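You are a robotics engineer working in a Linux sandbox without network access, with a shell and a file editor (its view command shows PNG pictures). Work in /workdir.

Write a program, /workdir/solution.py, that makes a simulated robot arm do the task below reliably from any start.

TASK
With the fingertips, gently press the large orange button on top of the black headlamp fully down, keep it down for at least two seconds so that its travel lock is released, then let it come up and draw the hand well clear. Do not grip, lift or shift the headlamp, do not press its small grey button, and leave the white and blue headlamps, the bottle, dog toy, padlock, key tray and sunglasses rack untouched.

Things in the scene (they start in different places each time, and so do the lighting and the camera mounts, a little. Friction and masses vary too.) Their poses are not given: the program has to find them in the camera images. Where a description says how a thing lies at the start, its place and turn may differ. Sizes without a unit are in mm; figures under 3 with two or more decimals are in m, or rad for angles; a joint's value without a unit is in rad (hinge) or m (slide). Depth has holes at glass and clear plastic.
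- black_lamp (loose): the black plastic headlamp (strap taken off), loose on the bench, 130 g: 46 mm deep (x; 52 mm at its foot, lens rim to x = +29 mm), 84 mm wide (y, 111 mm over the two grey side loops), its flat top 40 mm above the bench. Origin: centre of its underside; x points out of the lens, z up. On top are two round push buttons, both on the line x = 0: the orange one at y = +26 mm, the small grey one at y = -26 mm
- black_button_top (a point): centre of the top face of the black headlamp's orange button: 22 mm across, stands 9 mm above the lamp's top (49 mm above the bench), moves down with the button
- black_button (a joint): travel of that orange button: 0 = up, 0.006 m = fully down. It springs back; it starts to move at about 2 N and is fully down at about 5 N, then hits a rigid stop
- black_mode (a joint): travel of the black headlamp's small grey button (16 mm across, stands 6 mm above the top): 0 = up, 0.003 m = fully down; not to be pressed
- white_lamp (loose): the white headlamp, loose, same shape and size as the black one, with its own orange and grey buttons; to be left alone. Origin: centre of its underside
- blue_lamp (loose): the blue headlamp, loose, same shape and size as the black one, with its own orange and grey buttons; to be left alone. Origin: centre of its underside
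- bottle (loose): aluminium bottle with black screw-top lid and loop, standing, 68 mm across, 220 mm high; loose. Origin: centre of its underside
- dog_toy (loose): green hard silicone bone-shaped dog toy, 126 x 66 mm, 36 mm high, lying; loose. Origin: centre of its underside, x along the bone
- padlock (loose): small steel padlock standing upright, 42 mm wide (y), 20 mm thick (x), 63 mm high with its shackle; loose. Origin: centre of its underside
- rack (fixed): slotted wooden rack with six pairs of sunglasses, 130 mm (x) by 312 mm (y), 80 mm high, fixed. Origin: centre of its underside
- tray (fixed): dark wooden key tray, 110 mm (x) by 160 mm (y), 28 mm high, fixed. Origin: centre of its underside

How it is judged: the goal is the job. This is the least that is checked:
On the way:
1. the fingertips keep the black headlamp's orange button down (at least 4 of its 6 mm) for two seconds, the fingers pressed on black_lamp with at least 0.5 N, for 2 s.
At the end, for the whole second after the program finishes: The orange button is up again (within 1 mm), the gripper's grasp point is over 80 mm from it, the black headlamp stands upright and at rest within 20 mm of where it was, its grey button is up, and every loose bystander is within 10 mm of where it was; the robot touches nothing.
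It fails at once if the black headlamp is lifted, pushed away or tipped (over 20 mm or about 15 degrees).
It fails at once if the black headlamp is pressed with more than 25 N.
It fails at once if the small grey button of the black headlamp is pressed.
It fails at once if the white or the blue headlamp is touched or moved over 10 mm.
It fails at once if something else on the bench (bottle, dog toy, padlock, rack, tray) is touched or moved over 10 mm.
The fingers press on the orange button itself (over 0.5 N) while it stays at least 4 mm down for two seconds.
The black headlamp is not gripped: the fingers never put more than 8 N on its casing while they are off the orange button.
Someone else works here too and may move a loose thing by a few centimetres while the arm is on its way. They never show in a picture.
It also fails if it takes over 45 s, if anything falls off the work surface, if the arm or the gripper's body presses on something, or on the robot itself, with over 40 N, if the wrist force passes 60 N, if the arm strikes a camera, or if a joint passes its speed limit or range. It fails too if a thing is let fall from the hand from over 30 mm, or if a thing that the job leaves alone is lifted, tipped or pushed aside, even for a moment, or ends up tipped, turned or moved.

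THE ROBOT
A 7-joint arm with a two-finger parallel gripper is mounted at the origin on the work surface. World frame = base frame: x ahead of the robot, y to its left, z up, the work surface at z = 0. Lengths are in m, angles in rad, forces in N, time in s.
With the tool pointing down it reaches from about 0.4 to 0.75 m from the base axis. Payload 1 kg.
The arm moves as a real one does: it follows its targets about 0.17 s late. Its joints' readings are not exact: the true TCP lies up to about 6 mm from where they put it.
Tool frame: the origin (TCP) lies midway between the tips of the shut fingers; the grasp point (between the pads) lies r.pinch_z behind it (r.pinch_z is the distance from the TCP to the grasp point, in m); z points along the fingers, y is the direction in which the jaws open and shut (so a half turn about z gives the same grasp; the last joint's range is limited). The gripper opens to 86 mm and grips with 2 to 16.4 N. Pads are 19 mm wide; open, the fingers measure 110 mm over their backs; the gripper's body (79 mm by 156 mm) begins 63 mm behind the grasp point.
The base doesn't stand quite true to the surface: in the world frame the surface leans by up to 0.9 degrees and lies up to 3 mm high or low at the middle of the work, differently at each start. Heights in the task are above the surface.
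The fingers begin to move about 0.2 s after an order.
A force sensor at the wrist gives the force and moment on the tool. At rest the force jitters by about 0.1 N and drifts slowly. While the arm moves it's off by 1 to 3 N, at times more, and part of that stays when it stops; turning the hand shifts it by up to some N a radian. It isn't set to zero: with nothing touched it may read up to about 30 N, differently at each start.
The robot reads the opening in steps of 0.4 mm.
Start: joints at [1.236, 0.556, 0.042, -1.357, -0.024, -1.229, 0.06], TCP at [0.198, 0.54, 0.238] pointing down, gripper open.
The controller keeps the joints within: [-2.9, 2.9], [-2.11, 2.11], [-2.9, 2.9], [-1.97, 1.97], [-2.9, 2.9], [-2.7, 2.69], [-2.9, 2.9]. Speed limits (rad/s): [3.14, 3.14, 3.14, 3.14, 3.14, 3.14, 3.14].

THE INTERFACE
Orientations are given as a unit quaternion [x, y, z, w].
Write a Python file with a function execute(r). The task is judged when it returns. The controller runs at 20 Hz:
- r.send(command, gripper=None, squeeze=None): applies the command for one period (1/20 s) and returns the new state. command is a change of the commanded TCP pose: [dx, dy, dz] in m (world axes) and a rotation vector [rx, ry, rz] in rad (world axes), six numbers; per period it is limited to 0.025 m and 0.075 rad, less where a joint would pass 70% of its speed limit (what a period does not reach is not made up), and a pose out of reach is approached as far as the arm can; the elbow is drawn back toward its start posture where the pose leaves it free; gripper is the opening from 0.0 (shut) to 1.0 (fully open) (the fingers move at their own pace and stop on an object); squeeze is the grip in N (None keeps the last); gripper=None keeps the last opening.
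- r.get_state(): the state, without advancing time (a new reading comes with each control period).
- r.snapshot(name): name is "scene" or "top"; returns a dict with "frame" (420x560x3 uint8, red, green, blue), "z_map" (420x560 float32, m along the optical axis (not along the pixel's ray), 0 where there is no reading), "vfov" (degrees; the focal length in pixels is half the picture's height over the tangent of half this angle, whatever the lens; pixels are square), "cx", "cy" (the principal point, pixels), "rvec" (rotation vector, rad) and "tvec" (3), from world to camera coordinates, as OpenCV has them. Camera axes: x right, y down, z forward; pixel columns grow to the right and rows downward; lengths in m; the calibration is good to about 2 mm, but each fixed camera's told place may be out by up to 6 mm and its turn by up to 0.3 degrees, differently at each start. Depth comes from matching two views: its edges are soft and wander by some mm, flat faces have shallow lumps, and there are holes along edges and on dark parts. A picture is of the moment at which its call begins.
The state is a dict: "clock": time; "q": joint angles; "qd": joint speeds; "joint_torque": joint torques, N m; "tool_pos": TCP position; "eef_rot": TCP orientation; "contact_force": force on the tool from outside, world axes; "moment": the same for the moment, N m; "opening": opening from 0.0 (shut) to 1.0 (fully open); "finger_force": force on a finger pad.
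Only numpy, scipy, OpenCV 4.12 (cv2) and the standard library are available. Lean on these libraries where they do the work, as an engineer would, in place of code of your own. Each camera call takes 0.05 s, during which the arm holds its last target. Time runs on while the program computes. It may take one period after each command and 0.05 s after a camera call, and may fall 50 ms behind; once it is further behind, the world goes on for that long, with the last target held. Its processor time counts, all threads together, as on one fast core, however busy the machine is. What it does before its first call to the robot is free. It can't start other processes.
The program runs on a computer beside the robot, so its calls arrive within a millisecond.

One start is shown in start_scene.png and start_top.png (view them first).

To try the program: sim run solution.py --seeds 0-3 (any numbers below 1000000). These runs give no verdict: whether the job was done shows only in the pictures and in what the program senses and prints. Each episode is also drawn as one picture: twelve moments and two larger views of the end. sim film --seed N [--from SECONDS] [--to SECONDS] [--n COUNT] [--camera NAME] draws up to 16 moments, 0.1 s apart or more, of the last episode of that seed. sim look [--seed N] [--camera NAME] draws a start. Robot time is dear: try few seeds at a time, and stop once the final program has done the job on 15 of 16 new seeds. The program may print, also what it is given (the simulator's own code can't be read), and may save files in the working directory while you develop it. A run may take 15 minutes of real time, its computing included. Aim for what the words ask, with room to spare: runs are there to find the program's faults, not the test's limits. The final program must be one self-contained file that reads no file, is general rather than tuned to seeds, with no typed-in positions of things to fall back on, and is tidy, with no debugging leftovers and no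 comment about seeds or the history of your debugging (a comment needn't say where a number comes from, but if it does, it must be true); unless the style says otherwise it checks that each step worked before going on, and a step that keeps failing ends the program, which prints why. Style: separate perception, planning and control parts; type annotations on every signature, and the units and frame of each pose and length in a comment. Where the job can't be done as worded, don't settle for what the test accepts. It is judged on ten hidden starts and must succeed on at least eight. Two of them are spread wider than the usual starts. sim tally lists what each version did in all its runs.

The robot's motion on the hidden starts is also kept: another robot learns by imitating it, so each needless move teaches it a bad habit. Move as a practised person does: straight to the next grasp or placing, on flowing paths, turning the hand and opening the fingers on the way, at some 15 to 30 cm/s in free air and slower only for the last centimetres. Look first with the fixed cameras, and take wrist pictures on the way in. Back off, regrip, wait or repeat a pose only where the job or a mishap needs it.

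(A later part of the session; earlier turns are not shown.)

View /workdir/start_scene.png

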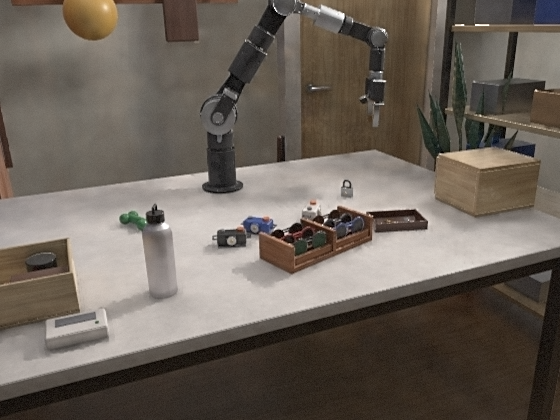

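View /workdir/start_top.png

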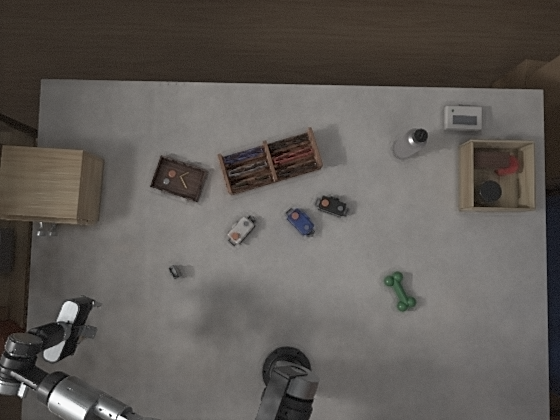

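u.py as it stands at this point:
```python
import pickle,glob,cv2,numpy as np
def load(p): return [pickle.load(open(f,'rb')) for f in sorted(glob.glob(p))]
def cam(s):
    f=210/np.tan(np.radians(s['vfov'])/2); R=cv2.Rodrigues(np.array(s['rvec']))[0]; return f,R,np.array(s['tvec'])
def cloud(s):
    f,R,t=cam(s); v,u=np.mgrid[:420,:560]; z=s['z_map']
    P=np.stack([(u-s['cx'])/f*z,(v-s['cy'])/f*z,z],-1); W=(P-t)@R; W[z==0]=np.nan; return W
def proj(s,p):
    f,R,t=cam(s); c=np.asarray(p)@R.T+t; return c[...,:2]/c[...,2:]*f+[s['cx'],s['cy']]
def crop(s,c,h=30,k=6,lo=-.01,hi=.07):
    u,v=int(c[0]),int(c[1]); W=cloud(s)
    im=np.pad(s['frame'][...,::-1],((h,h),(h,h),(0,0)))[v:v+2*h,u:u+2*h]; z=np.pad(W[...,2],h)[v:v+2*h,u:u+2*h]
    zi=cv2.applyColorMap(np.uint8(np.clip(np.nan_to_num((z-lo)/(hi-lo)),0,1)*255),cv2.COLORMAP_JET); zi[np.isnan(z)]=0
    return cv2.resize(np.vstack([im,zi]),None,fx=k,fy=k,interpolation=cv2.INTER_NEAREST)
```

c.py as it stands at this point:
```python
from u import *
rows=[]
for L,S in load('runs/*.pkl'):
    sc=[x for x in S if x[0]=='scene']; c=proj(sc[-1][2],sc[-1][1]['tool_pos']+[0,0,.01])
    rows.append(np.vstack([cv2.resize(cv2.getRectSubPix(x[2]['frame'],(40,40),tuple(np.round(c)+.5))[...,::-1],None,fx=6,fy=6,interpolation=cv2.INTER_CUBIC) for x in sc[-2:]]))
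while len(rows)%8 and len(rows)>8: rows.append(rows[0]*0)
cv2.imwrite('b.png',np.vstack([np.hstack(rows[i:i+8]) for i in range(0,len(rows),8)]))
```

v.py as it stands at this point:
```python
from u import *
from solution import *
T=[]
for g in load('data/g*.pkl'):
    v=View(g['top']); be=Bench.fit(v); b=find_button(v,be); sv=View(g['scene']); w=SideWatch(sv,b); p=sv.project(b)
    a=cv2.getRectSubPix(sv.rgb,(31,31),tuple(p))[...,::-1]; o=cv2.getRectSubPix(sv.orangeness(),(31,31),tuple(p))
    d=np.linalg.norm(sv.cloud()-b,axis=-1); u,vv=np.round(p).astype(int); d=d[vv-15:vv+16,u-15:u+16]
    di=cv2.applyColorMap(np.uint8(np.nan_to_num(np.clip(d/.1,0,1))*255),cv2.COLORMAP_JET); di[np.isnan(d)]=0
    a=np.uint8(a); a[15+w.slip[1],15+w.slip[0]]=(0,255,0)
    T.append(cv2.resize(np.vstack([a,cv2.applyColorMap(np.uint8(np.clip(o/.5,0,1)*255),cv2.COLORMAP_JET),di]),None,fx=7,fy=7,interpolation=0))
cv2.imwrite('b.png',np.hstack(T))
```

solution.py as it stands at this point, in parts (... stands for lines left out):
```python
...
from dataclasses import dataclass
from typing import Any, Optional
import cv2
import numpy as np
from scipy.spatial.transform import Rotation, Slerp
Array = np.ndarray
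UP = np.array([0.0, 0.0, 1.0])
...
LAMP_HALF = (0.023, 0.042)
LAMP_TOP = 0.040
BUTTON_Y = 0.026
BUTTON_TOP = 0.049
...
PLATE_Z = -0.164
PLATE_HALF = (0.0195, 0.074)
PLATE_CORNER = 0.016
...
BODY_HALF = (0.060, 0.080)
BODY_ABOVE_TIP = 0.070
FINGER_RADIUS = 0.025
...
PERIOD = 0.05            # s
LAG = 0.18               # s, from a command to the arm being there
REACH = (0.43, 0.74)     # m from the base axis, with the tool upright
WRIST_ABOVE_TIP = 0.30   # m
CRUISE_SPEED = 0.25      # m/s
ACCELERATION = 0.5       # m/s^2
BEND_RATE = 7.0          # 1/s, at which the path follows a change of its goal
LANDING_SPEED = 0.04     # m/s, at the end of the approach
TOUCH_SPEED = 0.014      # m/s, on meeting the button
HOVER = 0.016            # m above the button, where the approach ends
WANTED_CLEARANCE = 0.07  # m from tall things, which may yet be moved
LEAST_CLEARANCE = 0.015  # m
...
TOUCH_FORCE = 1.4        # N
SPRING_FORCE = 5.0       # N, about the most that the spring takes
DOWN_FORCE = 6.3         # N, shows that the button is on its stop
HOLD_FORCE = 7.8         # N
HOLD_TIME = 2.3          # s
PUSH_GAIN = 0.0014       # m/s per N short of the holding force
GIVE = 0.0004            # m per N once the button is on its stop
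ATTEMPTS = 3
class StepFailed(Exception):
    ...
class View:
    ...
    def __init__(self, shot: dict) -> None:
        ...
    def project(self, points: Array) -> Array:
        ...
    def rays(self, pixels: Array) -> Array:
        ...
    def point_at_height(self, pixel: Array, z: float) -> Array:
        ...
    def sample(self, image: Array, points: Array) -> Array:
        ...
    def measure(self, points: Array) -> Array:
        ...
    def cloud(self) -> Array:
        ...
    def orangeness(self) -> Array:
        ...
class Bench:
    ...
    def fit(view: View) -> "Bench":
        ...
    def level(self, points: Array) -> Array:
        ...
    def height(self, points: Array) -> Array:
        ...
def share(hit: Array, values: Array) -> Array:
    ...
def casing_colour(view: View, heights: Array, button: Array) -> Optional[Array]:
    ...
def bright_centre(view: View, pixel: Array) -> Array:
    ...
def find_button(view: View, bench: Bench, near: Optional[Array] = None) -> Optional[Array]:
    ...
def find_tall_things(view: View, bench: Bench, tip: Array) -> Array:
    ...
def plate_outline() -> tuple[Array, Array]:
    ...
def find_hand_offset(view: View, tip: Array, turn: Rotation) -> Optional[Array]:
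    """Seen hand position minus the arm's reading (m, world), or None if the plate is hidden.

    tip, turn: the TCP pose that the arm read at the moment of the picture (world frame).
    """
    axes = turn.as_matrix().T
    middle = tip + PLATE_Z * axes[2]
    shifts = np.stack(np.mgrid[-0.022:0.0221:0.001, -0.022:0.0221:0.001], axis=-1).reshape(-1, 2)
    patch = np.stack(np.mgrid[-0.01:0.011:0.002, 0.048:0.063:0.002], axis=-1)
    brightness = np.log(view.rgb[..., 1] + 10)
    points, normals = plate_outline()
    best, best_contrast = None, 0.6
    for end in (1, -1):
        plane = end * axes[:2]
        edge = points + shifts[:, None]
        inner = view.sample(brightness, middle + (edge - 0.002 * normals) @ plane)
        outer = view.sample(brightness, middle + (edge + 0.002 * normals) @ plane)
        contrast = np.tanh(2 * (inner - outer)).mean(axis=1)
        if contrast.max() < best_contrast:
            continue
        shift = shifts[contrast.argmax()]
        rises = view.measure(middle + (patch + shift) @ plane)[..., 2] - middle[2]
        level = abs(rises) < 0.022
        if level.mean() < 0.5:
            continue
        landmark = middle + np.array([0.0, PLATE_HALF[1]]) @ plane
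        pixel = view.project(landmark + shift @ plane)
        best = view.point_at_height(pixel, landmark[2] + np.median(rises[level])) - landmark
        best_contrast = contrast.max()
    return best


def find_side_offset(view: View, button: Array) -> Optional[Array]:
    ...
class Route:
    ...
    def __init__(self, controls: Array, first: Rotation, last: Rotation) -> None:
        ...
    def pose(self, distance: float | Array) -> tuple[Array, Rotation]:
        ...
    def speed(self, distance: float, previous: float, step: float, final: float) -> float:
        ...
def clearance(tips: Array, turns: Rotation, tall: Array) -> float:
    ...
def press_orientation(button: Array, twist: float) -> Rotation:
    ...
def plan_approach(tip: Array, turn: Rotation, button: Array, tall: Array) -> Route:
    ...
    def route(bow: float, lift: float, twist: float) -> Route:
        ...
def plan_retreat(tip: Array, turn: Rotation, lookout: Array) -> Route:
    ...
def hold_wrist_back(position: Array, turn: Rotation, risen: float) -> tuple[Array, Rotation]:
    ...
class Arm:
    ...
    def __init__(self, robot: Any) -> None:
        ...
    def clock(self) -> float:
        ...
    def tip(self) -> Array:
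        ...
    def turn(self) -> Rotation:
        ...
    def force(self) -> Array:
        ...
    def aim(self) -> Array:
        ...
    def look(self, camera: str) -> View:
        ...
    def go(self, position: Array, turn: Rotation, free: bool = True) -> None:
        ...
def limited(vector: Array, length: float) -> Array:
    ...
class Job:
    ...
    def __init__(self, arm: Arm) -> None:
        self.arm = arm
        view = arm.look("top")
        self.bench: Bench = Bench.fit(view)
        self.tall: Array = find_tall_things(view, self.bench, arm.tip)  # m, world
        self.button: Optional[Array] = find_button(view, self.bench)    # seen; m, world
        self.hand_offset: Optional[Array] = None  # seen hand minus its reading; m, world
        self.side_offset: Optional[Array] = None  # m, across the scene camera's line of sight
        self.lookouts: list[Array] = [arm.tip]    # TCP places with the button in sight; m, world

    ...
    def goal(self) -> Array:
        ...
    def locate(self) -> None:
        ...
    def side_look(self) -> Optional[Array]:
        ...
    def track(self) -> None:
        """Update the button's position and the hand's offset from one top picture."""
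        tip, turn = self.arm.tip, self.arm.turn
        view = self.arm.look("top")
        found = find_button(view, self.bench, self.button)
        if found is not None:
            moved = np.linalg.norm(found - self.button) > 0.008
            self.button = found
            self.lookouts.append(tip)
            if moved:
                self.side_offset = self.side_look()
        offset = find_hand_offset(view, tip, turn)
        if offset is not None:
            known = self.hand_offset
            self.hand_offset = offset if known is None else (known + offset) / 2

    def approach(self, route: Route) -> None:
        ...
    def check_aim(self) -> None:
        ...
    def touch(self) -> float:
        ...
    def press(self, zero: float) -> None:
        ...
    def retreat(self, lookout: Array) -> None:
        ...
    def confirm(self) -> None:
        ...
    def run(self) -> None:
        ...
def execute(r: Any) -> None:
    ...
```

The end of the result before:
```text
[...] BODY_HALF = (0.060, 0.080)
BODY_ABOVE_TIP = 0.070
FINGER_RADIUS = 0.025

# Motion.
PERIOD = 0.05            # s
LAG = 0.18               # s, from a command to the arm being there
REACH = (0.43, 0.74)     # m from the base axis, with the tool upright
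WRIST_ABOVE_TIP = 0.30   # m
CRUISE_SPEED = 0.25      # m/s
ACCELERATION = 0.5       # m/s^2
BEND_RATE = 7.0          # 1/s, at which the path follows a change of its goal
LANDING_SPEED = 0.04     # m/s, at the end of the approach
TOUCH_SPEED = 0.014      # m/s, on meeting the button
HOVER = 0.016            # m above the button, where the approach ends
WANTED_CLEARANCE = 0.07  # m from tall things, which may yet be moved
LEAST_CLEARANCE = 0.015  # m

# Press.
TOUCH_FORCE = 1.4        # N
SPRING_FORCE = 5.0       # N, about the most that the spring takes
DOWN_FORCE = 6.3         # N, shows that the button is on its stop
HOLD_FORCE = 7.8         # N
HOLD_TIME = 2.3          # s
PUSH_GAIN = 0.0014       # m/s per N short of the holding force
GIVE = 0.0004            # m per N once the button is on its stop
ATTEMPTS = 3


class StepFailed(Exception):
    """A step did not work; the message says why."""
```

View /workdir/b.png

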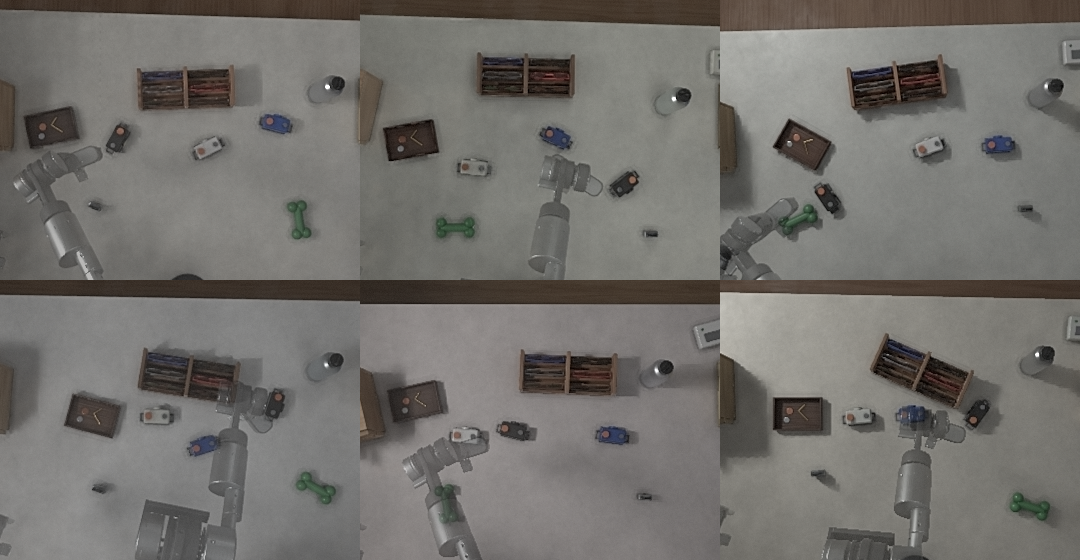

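```bash
cd /workdir; sim run solution.py --seeds 1000-1015 | grep -v "printed"
```

```text
seed 1000: ran (9.47 s, 0.07 s of it while the program computed)
  peaks (forces smoothed over 0.04 s; joint_speed as a share of its limit): {'wrist_N': 12.59, 'joint_speed': 0.13}
    Held the button 6.0 mm down for 2.3 s, with at most 12.2 N.
    Done: the hand is 177 mm away, and the button is 0.5 mm from where it was.
seed 1001: ran (10.57 s, 0.07 s of it while the program computed)
  peaks (forces smoothed over 0.04 s; joint_speed as a share of its limit): {'wrist_N': 14.96, 'joint_speed': 0.2}
    Held the button 5.8 mm down for 2.3 s, with at most 14.5 N.
    Done: the hand is 183 mm away, and the button is 0.6 mm from where it was.
seed 1002: ran (9.58 s, 0.08 s of it while the program computed)
  peaks (forces smoothed over 0.04 s; joint_speed as a share of its limit): {'wrist_N': 8.88, 'joint_speed': 0.17}
    Held the button 5.8 mm down for 2.3 s, with at most 8.0 N.
    Done: the hand is 178 mm away, and the button is 0.0 mm from where it was.
seed 1003: ran (10.82 s, 0.07 s of it while the program computed)
  peaks (forces smoothed over 0.04 s; joint_speed as a share of its limit): {'wrist_N': 14.2, 'joint_speed': 0.21}
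    Held the button 5.6 mm down for 2.3 s, with at most 13.6 N.
    Done: the hand is 184 mm away, and the button is 1.3 mm from where it was.
seed 1004: ran (9.03 s, 0.08 s of it while the program computed)
  peaks (forces smoothed over 0.04 s; joint_speed as a share of its limit): {'wrist_N': 8.5, 'joint_speed': 0.15}
    Held the button 5.8 mm down for 2.3 s, with at most 7.8 N.
    Done: the hand is 139 mm away, and the button is 0.2 mm from where it was.
seed 1005: ran (9.82 s, 0.07 s of it while the program computed)
  peaks (forces smoothed over 0.04 s; joint_speed as a share of its limit): {'wrist_N': 12.77, 'joint_speed': 0.16}
    Held the button 5.9 mm down for 2.3 s, with at most 12.8 N.
    Done: the hand is 176 mm away, and the button is 0.9 mm from where it was.
seed 1006: ran (11.46 s, 0.06 s of it while the program computed)
  peaks (forces smoothed over 0.04 s; joint_speed as a share of its limit): {'wrist_N': 8.28, 'joint_speed': 0.2}
    Held the button 5.9 mm down for 2.3 s, with at most 8.4 N.
    Done: the hand is 191 mm away, and the button is 2.2 mm from where it was.
seed 1007: ran (11.66 s, 0.06 s of it while the program computed)
  peaks (forces smoothed over 0.04 s; joint_speed as a share of its limit): {'wrist_N': 8.11, 'joint_speed': 0.2}
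    Held the button 5.9 mm down for 2.3 s, with at most 8.2 N.
    Done: the hand is 244 mm away, and the button is 0.6 mm from where it was.
seed 1008: ran (10.68 s, 0.08 s of it while the program computed)
  peaks (forces smoothed over 0.04 s; joint_speed as a share of its limit): {'wrist_N': 14.88, 'joint_speed': 0.21}
    Held the button 5.8 mm down for 2.3 s, with at most 14.0 N.
    Done: the hand is 175 mm away, and the button is 1.3 mm from where it was.
seed 1009: ran (9.67 s, 0.07 s of it while the program computed)
  peaks (forces smoothed over 0.04 s; joint_speed as a share of its limit): {'wrist_N': 10.3, 'joint_speed': 0.16}
    Held the button 5.8 mm down for 2.3 s, with at most 9.9 N.
    Done: the hand is 180 mm away, and the button is 0.1 mm from where it was.
seed 1010: ran (9.67 s, 0.07 s of it while the program computed)
  peaks (forces smoothed over 0.04 s; joint_speed as a share of its limit): {'wrist_N': 12.24, 'joint_speed': 0.13}
    Held the button 5.9 mm down for 2.3 s, with at most 12.3 N.
    Done: the hand is 177 mm away, and the button is 0.1 mm from where it was.
seed 1011: ran (10.72 s, 0.07 s of it while the program computed)
  peaks (forces smoothed over 0.04 s; joint_speed as a share of its limit): {'wrist_N': 13.59, 'joint_speed': 0.2}
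    Held the button 5.9 mm down for 2.3 s, with at most 13.2 N.
    Done: the hand is 185 mm away, and the button is 1.1 mm from where it was.
seed 1012: ran (11.12 s, 0.07 s of it while the program computed)
  peaks (forces smoothed over 0.04 s; joint_speed as a share of its limit): {'wrist_N': 12.43, 'joint_speed': 0.21}
    Held the button 5.8 mm down for 2.3 s, with at most 12.7 N.
    Done: the hand is 237 mm away, and the button is 0.8 mm from where it was.
seed 1013: ran (15.47 s, 0.07 s of it while the program computed)
  peaks (forces smoothed over 0.04 s; joint_speed as a share of its limit): {'wrist_N': 11.37, 'joint_speed': 0.18}
    Backing off: the top camera could not find the hand.
    Held the button 6.1 mm down for 2.3 s, with at most 10.9 N.
    Done: the hand is 225 mm away, and the button is 0.1 mm from where it was.
seed 1014: ran (11.22 s, 0.07 s of it while the program computed)
  peaks (forces smoothed over 0.04 s; joint_speed as a share of its limit): {'wrist_N': 14.23, 'joint_speed': 0.22}
    Held the button 5.8 mm down for 2.3 s, with at most 13.7 N.
    Done: the hand is 241 mm away, and the button is 1.2 mm from where it was.
seed 1015: ran (10.41 s, 0.06 s of it while the program computed)
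  peaks (forces smoothed over 0.04 s; joint_speed as a share of its limit): {'wrist_N': 14.65, 'joint_speed': 0.19}
    Held the button 5.9 mm down for 2.3 s, with at most 14.2 N.
    Done: the hand is 182 mm away, and the button is 0.4 mm from where it was.
seed 1000 drawn, picture: /workdir/pics/film_58_1000.png
seed 1001 drawn, picture: /workdir/pics/film_58_1001.png
seed 1002 drawn, picture: /workdir/pics/film_58_1002.png
seed 1003 drawn, picture: /workdir/pics/film_58_1003.png
seed 1004 drawn, picture: /workdir/pics/film_58_1004.png
seed 1005 drawn, picture: /workdir/pics/film_58_1005.png
seed 1006 drawn, picture: /workdir/pics/film_58_1006.png
seed 1007 drawn, picture: /workdir/pics/film_58_1007.png
seed 1008 drawn, picture: /workdir/pics/film_58_1008.png
seed 1009 drawn, picture: /workdir/pics/film_58_1009.png
seed 1010 drawn, picture: /workdir/pics/film_58_1010.png
seed 1011 drawn, picture: /workdir/pics/film_58_1011.png
seed 1012 drawn, picture: /workdir/pics/film_58_1012.png
seed 1013 drawn, picture: /workdir/pics/film_58_1013.png
seed 1014 drawn, picture: /workdir/pics/film_58_1014.png
seed 1015 drawn, picture: /workdir/pics/film_58_1015.png
16 run
```

```bash
cd /workdir; rm runs/*; cat solution.py wrap.txt > dbg.py; sim run dbg.py --seeds 1013; cat > v.py <<'E'
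from u import *
src=open('solution.py').read().replace("        if contrast.max() < best_contrast:","        print('   ',end,contrast.max().round(2),shifts[contrast.argmax()]*1e3)\n        if contrast.max() < best_contrast:").replace("        if level.mean() < 0.5:","        print('      level',level.mean())\n        if level.mean() < 0.5:")
exec(src)
np.set_printoptions(precision=1,suppress=True)
L,S=load('runs/*.pkl')[0]; T=[]
for n,s,sh in S:
    if n!='top': continue
    o=find_hand_offset(View(sh),s['tool_pos'],Rotation.from_quat(s['eef_rot'])); print(s['clock'],None if o is None else o*1e3)
    T.append(crop(sh,proj(sh,s['tool_pos']+[0,0,.164]),40,3,0,.4))
T+= [T[0]*0]*(-len(T)%7)
cv2.imwrite('b.png',np.vstack([np.hstack(T[i:i+7]) for i in range(0,len(T),7)]))
E
python v.py
```

View /workdir/b.png

```text
seed 1013: ran (15.52 s, 0.07 s of it while the program computed)
  peaks (forces smoothed over 0.04 s; joint_speed as a share of its limit): {'wrist_N': 11.28, 'joint_speed': 0.18}
  printed:
    side [-8.1  9.5]
    Backing off: the top camera could not find the hand.
    side [-8.7  9.2]
    side [-8.3  9.3]
    touch t 9.12 button [ 654.7 -157.5   45. ] off [-0.6  6.3  0.2] err [-0.6  0.2  0.2] lastseen 0.190 q4 -1.17
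    Held the button 6.1 mm down for 2.3 s, with at most 10.9 N.
      F [ 1.9  3.7  4.7  7.3  9.  10.2 10.8 10.9  9.3  8.1  9. ] max 10.9 travel 6.1 down for 2.50
    Done: the hand is 225 mm away, and the button is 0.1 mm from where it was.
      shift [ 0.  -0.1 -0. ] clear 0.225
seed 1013 drawn, picture: /workdir/pics/film_59_1013.png
1 run
    1 0.87 [ 3. -5.]
      level 1.0
    -1 0.62 [-4.  7.]
0.0 [-3.5  4.2  0.8]
    1 0.52 [ 0. -7.]
    -1 0.29 [-12.  21.]
2.375 None
    1 0.58 [-1. -6.]
    -1 0.27 [-17.  10.]
2.625 None
    1 0.42 [-1. -7.]
    -1 0.19 [5. 1.]
2.875 None
    1 0.5 [-2. -6.]
    -1 0.26 [-13.  16.]
3.125 None
    1 0.53 [-3. -7.]
    -1 0.21 [-21.   9.]
3.375 None
    1 0.57 [-2. -6.]
    -1 0.22 [-18.  22.]
3.625 None
    1 0.48 [-3. -6.]
    -1 0.2 [  2. -22.]
3.875 None
    1 0.39 [-3. -6.]
    -1 0.29 [4. 3.]
6.275 None
    1 0.42 [-3. -6.]
    -1 0.25 [8. 2.]
6.575 None
    1 0.4 [-3. -6.]
    -1 0.24 [ 4. -3.]
6.825 None
    1 0.51 [-3. -6.]
    -1 0.25 [ 1. 16.]
7.075 None
    1 0.63 [-2. -6.]
      level 1.0
    -1 0.24 [-15.   9.]
7.325 [-0.6  6.3  0.2]
    1 0.55 [-3. -6.]
    -1 0.25 [-19.  22.]
7.575 None
    1 0.5 [-3. -7.]
    -1 0.22 [-21.  16.]
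7.825 None
    1 0.54 [-3. -6.]
    -1 0.24 [ 4. 15.]
14.175 None
```

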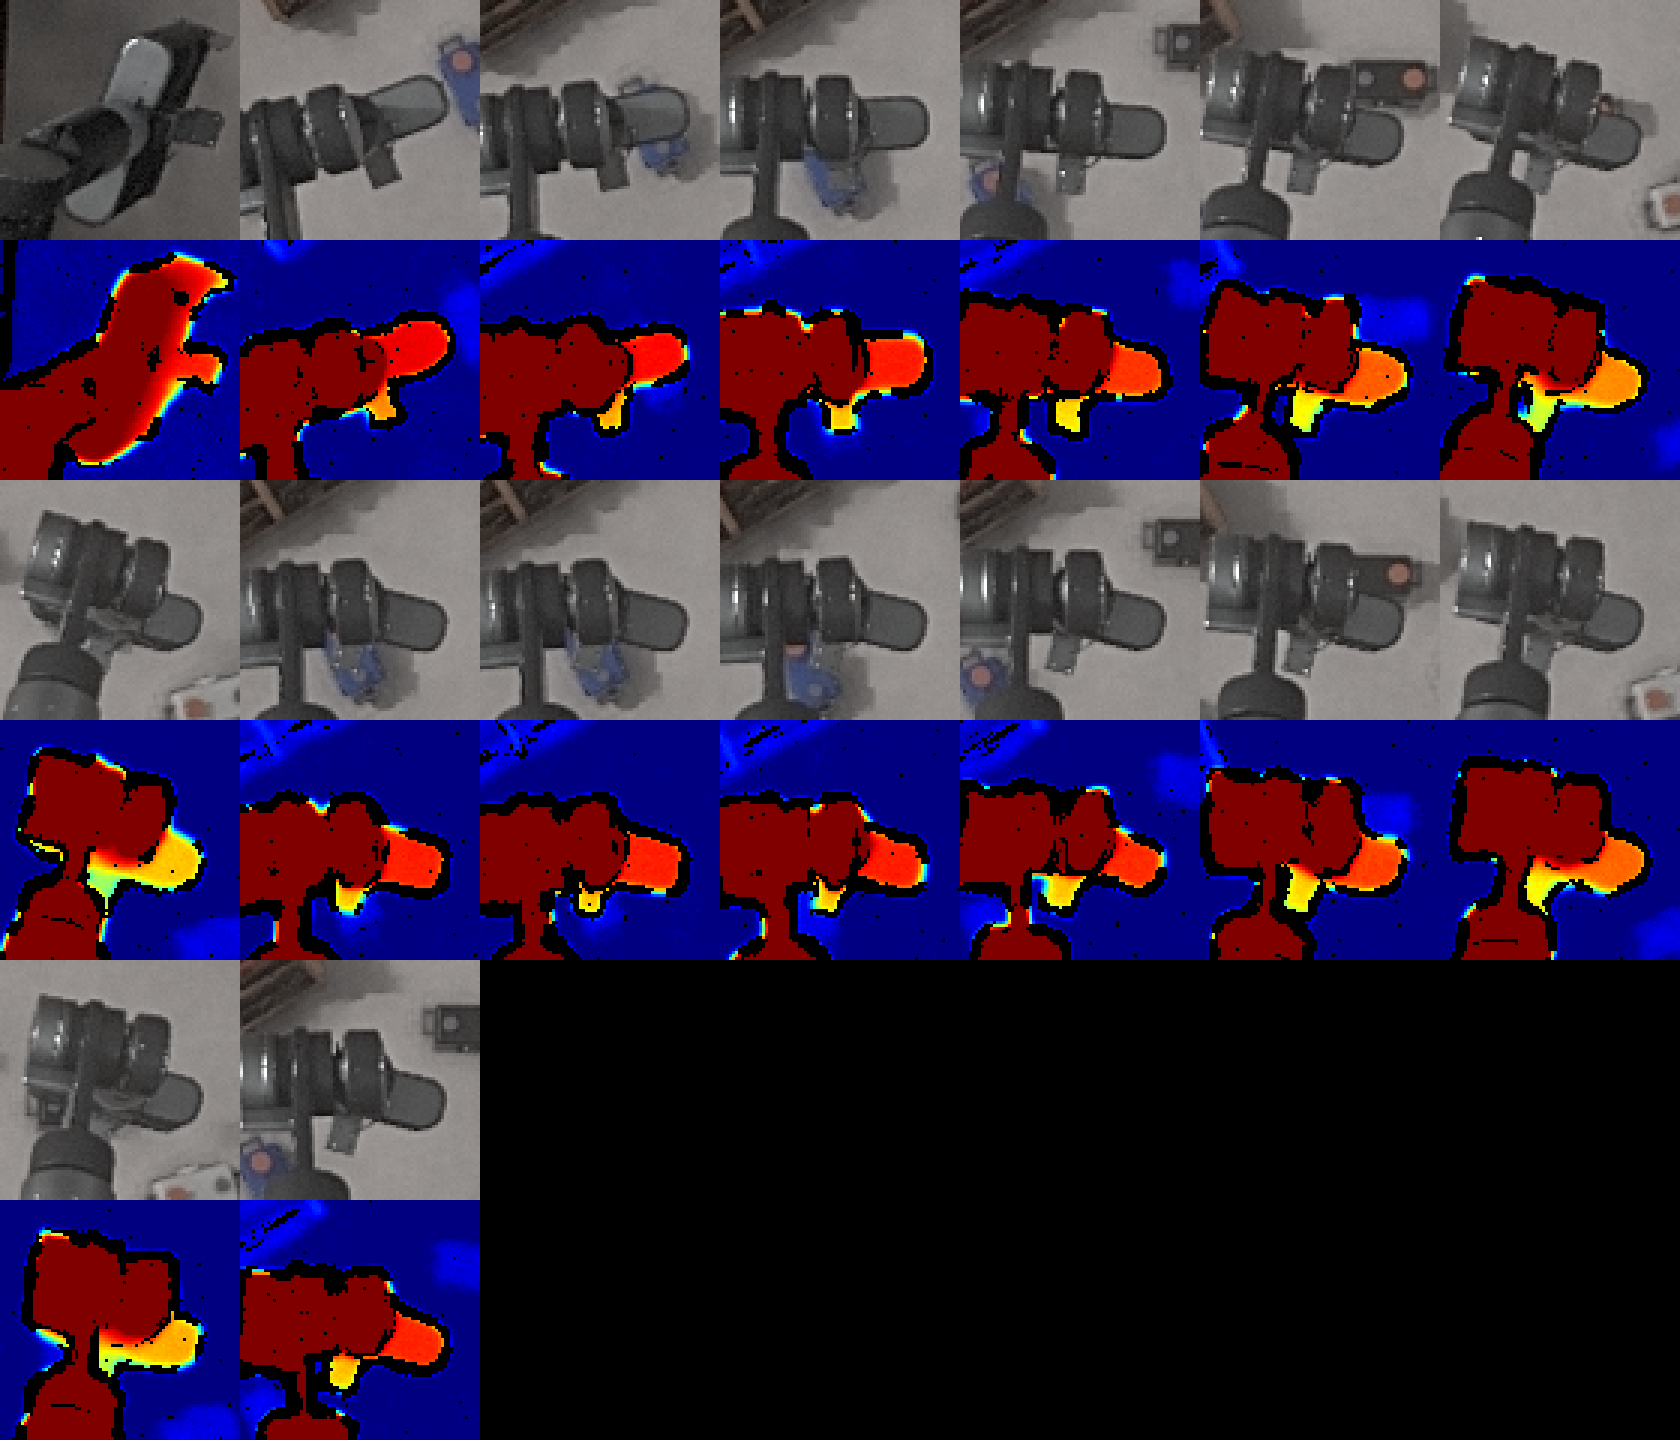

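```bash
cd /workdir; mv runs/* keep/; cat > v.py <<'E'
from u import *
from solution import *
np.set_printoptions(precision=2,suppress=True,linewidth=170)
shifts = np.stack(np.mgrid[-0.022:0.0221:0.001, -0.022:0.0221:0.001], axis=-1).reshape(-1, 2)
points,normals=plate_outline(); res={}
for run in load('keep/*.pkl')+load('data/e*.pkl'):
  for n,s,sh in run[1]:
    if n!='top': continue
    v=View(sh); axes=Rotation.from_quat(s['eef_rot']).as_matrix().T; mid=s['tool_pos']+PLATE_Z*axes[2]; br=np.log(v.rgb[...,1]+10); e=points+shifts[:,None]
    D=[v.sample(br,mid+(e-.002*normals)@(k*axes[:2]))-v.sample(br,mid+(e+.002*normals)@(k*axes[:2])) for k in(1,-1)]
    for g in(2,4,6,10):
        c,c2=[np.tanh(g*d).mean(1) for d in D]; k=c.argmax(); far=np.linalg.norm(shifts-shifts[k],axis=1)>.005
        bad=np.linalg.norm(shifts+shifts[k],axis=1)>.005
        res.setdefault(g,[]).append((c[k],c[far].max(),c2[bad].max(),*shifts[k]*1e3))
for g,r in res.items():
    r=np.array(r); print(g,len(r),'true',np.percentile(r[:,0],[0,2,10,50]),'false',np.percentile(r[:,1],[50,98,100]),np.percentile(r[:,2],[50,98,100]),'max change',abs(r[:,3:]-np.array(res[2])[:,3:]).max())
E
python v.py
```

```text
2 129 true [0.39 0.41 0.53 0.76] false [0.44 0.62 0.64] [0.33 0.55 0.58] max change 0.0
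4 129 true [0.58 0.62 0.78 0.95] false [0.57 0.78 0.86] [0.45 0.63 0.67] max change 1.0000000000000018
6 129 true [0.66 0.7  0.87 0.99] false [0.63 0.87 0.94] [0.54 0.69 0.76] max change 2.0000000000000018
10 129 true [0.68 0.75 0.92 1.  ] false [0.67 0.94 0.99] [0.62 0.79 0.85] max change 2.0000000000000018
```

```bash
cd /workdir; python - <<'E'
s=open('solution.py').read()
def rep(a,b):
    global s
    assert s.count(a)==1,a
    s=s.replace(a,b)
rep("np.tanh(2 * (inner - outer))","np.tanh(4 * (inner - outer))")
rep('''        self.hand_offset: Optional[Array] = None  # seen hand minus its reading; m, world
''','''        self.hand_offset: Optional[Array] = find_hand_offset(view, arm.tip, arm.turn)  # m, world
''')
rep("self.hand_offset = offset if known is None else (known + offset) / 2","self.hand_offset = offset if known is None else 0.4 * known + 0.6 * offset")
open('solution.py','w').write(s)
E
cat > v.py <<'E'
from u import *
from solution import *
np.set_printoptions(precision=1,suppress=True,linewidth=170)
for run in load('keep/*.pkl')+load('data/e*.pkl'):
    O=[find_hand_offset(View(sh),s['tool_pos'],Rotation.from_quat(s['eef_rot'])) for n,s,sh in run[1] if n=='top']
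    A=np.array([o for o in O if o is not None])*1e3; print(len(A),len(O),'first->last',A[-1]-A[0],'max jump',abs(np.diff(A[1:],axis=0)).max(0))
print([find_hand_offset(View(g['top']),g['s']['tool_pos'],Rotation.from_quat(g['s']['eef_rot'])) is not None for g in load('data/g*.pkl')])
E
python v.py && sim run solution.py --seeds 1013 | grep -v printed
```

```text
9 9 first->last [-0.6  1.2 -0.7] max jump [1.5 1.1 2.5]
7 9 first->last [2.2 3.1 0.9] max jump [0.7 1.1 1.5]
8 8 first->last [-0.6  0.8  0.5] max jump [0.6 0.8 1.6]
8 9 first->last [ 6.5  1.  -1.7] max jump [0.9 1.8 1.5]
9 9 first->last [ 2.6  2.9 -0.6] max jump [1.4 3.6 1.3]
9 9 first->last [ 2.   4.4 -2.7] max jump [1.3 1.2 2.9]
15 16 first->last [1.8 2.6 2. ] max jump [1.3 1.4 2.9]
13 13 first->last [ 2.3  7.1 -3.2] max jump [1.  1.4 2.5]
12 12 first->last [-1.5  3.5  0.1] max jump [1.  1.2 3.5]
16 16 first->last [3.2 1.5 2.5] max jump [1.4 1.7 2.7]
19 19 first->last [4.7 4.6 1.6] max jump [1.3 1.9 2.6]
[True, True, True, True, True, True, True, True]
seed 1013: ran (11.02 s, 0.07 s of it while the program computed)
  peaks (forces smoothed over 0.04 s; joint_speed as a share of its limit): {'wrist_N': 11.87, 'joint_speed': 0.18}
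    Held the button 5.7 mm down for 2.3 s, with at most 11.8 N.
    Done: the hand is 191 mm away, and the button is 0.6 mm from where it was.
seed 1013 drawn, picture: /workdir/pics/film_60_1013.png
1 run
```

```bash
cd /workdir; sim run solution.py --seeds 2000-2015 | grep -v "printed" | sed 's/peaks.*limit)//'; awk 'length>105' solution.py
```

```text
seed 2000: ran (10.22 s, 0.07 s of it while the program computed)
  : {'wrist_N': 7.98, 'joint_speed': 0.19}
    Held the button 5.7 mm down for 2.3 s, with at most 8.0 N.
    Done: the hand is 177 mm away, and the button is 0.5 mm from where it was.
seed 2001: ran (11.6 s, 0.05 s of it while the program computed)
  : {'wrist_N': 12.13, 'joint_speed': 0.2}
    Held the button 6.1 mm down for 2.3 s, with at most 11.6 N.
    Done: the hand is 230 mm away, and the button is 0.0 mm from where it was.
seed 2002: ran (10.67 s, 0.07 s of it while the program computed)
  : {'wrist_N': 13.2, 'joint_speed': 0.2}
    Held the button 5.8 mm down for 2.3 s, with at most 13.2 N.
    Done: the hand is 186 mm away, and the button is 0.9 mm from where it was.
seed 2003: ran (11.07 s, 0.07 s of it while the program computed)
  : {'wrist_N': 10.5, 'joint_speed': 0.2}
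    Held the button 5.9 mm down for 2.3 s, with at most 10.2 N.
    Done: the hand is 185 mm away, and the button is 1.8 mm from where it was.
seed 2004: ran (10.81 s, 0.06 s of it while the program computed)
  : {'wrist_N': 13.59, 'joint_speed': 0.21}
    Held the button 5.8 mm down for 2.3 s, with at most 13.6 N.
    Done: the hand is 182 mm away, and the button is 1.4 mm from where it was.
seed 2005: ran (11.57 s, 0.07 s of it while the program computed)
  : {'wrist_N': 8.2, 'joint_speed': 0.2}
    Held the button 5.6 mm down for 2.3 s, with at most 7.9 N.
    Done: the hand is 186 mm away, and the button is 1.1 mm from where it was.
seed 2006: ran (10.97 s, 0.07 s of it while the program computed)
  : {'wrist_N': 13.53, 'joint_speed': 0.21}
    Held the button 5.4 mm down for 2.3 s, with at most 12.9 N.
    Done: the hand is 243 mm away, and the button is 0.9 mm from where it was.
seed 2007: ran (10.47 s, 0.07 s of it while the program computed)
  : {'wrist_N': 14.42, 'joint_speed': 0.18}
    Held the button 5.9 mm down for 2.3 s, with at most 14.6 N.
    Done: the hand is 183 mm away, and the button is 1.1 mm from where it was.
seed 2008: ran (9.72 s, 0.07 s of it while the program computed)
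  : {'wrist_N': 8.01, 'joint_speed': 0.17}
    Held the button 5.9 mm down for 2.3 s, with at most 8.0 N.
    Done: the hand is 179 mm away, and the button is 0.6 mm from where it was.
seed 2009: ran (11.43 s, 0.08 s of it while the program computed)
  : {'wrist_N': 12.63, 'joint_speed': 0.21}
    Held the button 6.0 mm down for 2.3 s, with at most 12.4 N.
    Done: the hand is 237 mm away, and the button is 2.2 mm from where it was.
seed 2010: ran (10.72 s, 0.07 s of it while the program computed)
  : {'wrist_N': 13.0, 'joint_speed': 0.2}
    Held the button 5.8 mm down for 2.3 s, with at most 13.3 N.
    Done: the hand is 188 mm away, and the button is 0.9 mm from where it was.
seed 2011: ran (9.06 s, 0.06 s of it while the program computed)
  : {'wrist_N': 11.48, 'joint_speed': 0.14}
    Held the button 6.0 mm down for 2.3 s, with at most 11.3 N.
    Done: the hand is 142 mm away, and the button is 0.6 mm from where it was.
seed 2012: ran (9.62 s, 0.07 s of it while the program computed)
  : {'wrist_N': 8.85, 'joint_speed': 0.17}
    Held the button 5.7 mm down for 2.3 s, with at most 8.6 N.
    Done: the hand is 176 mm away, and the button is 0.0 mm from where it was.
seed 2013: ran (9.27 s, 0.07 s of it while the program computed)
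  : {'wrist_N': 10.9, 'joint_speed': 0.15}
    Held the button 5.8 mm down for 2.3 s, with at most 10.6 N.
    Stopped: the black headlamp's orange button is not in sight.
seed 2014: ran (9.56 s, 0.06 s of it while the program computed)
  : {'wrist_N': 12.99, 'joint_speed': 0.15}
    Held the button 5.9 mm down for 2.3 s, with at most 12.7 N.
    Done: the hand is 170 mm away, and the button is 0.4 mm from where it was.
seed 2015: ran (11.32 s, 0.07 s of it while the program computed)
  : {'wrist_N': 9.32, 'joint_speed': 0.21}
    Held the button 5.7 mm down for 2.3 s, with at most 9.0 N.
    Done: the hand is 238 mm away, and the button is 1.2 mm from where it was.
seed 2000 drawn, picture: /workdir/pics/film_76_2000.png
seed 2001 drawn, picture: /workdir/pics/film_76_2001.png
seed 2002 drawn, picture: /workdir/pics/film_76_2002.png
seed 2003 drawn, picture: /workdir/pics/film_76_2003.png
seed 2004 drawn, picture: /workdir/pics/film_76_2004.png
seed 2005 drawn, picture: /workdir/pics/film_76_2005.png
seed 2006 drawn, picture: /workdir/pics/film_76_2006.png
seed 2007 drawn, picture: /workdir/pics/film_76_2007.png
seed 2008 drawn, picture: /workdir/pics/film_76_2008.png
seed 2009 drawn, picture: /workdir/pics/film_76_2009.png
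seed 2010 drawn, picture: /workdir/pics/film_76_2010.png
seed 2011 drawn, picture: /workdir/pics/film_76_2011.png
seed 2012 drawn, picture: /workdir/pics/film_76_2012.png
seed 2013 drawn, picture: /workdir/pics/film_76_2013.png
seed 2014 drawn, picture: /workdir/pics/film_76_2014.png
seed 2015 drawn, picture: /workdir/pics/film_76_2015.png
16 run
```

View /workdir/pics/film_76_2013.png

View /workdir/pics/film_76_2009.png

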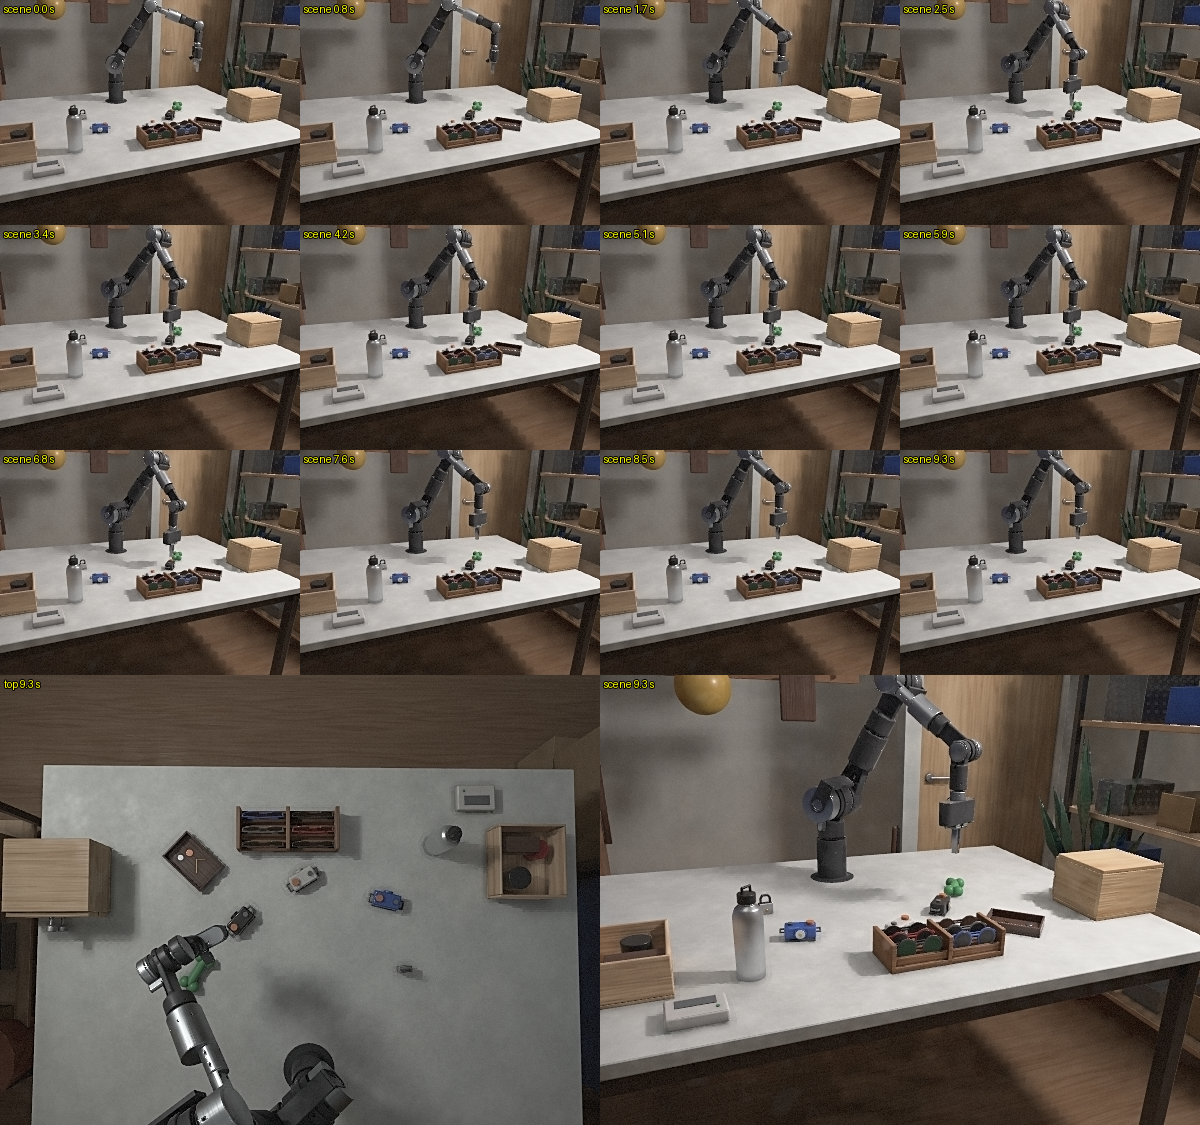

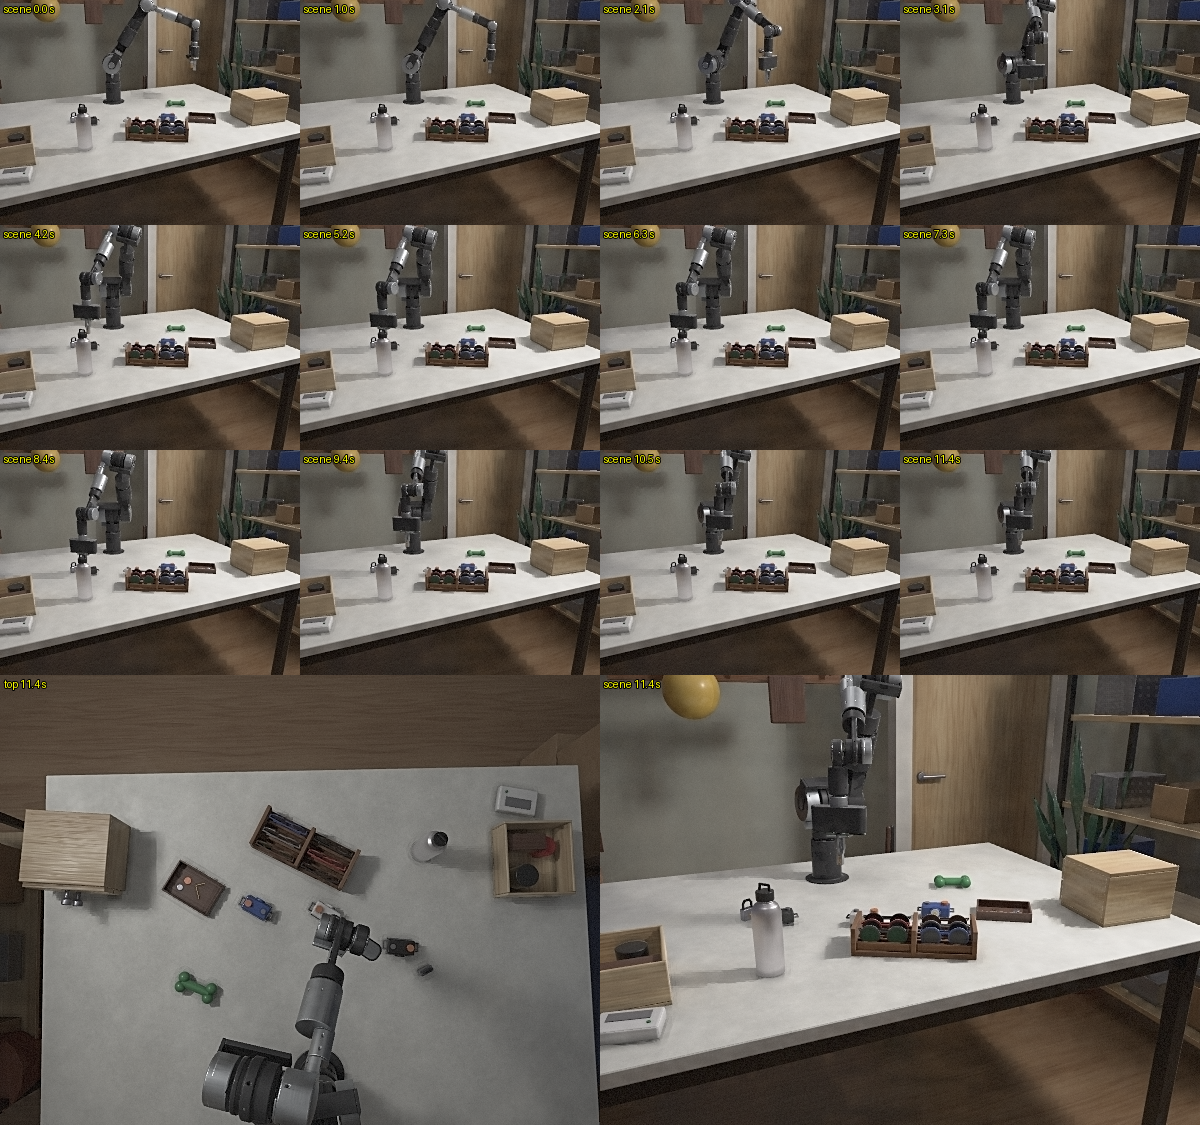

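```bash
cd /workdir; rm -rf f_*.py dbg.py ex.py grab.py per.py t.py u.py v.py c.py late.txt wrap.txt a.png b.png m_*.png data keep runs __pycache__; ls; sim tally | tail -25; grep -n -i -E "seed|open\(|pickle" solution.py
```

```text
pics
solution.py
start_scene.png
start_top.png
versions 1-2: 12 runs
version 3, dbg.py: 6 runs, on seeds 0-5; peak wrist force 19 N, highest fall 0 mm, largest shift of a thing to be left alone 6 mm
version 4, dbg.py: 5 runs, on seeds 0-2,6-7; peak wrist force 14 N, highest fall 0 mm, largest shift of a thing to be left alone 4 mm
version 5, dbg.py: 8 runs, on seeds 8-15; peak wrist force 14 N, highest fall 0 mm, largest shift of a thing to be left alone 5 mm
version 6, dbg.py: 6 runs, on seeds 8,10,16-19; peak wrist force 14 N, highest fall 0 mm, largest shift of a thing to be left alone 2 mm
version 7, f_early.py: 1 runs, on seeds 14; peak wrist force 14 N, highest fall 0 mm, largest shift of a thing to be left alone 1 mm
version 8, f_late.py: 1 runs, on seeds 15; peak wrist force 12 N, highest fall 0 mm, largest shift of a thing to be left alone 1 mm
version 9, f_blind.py: 1 runs, on seeds 7; peak wrist force 9 N, highest fall 0 mm, largest shift of a thing to be left alone 0 mm
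version 10, f_tall.py: 1 runs, on seeds 18; peak wrist force 8 N, highest fall 0 mm, largest shift of a thing to be left alone 2 mm
version 11, f_lean.py: 1 runs, on seeds 4; peak wrist force 14 N, highest fall 0 mm, largest shift of a thing to be left alone 0 mm
version 12, solution.py: 16 runs, on seeds 1000-1015; peak wrist force 15 N, highest fall 0 mm, largest shift of a thing to be left alone 2 mm
version 13, dbg.py: 1 runs, on seeds 1013; peak wrist force 11 N, highest fall 0 mm, largest shift of a thing to be left alone 0 mm
version 14, solution.py as it stands: 17 runs, on seeds 1013,2000-2015; peak wrist force 14 N, highest fall 0 mm, largest shift of a thing to be left alone 2 mm
```

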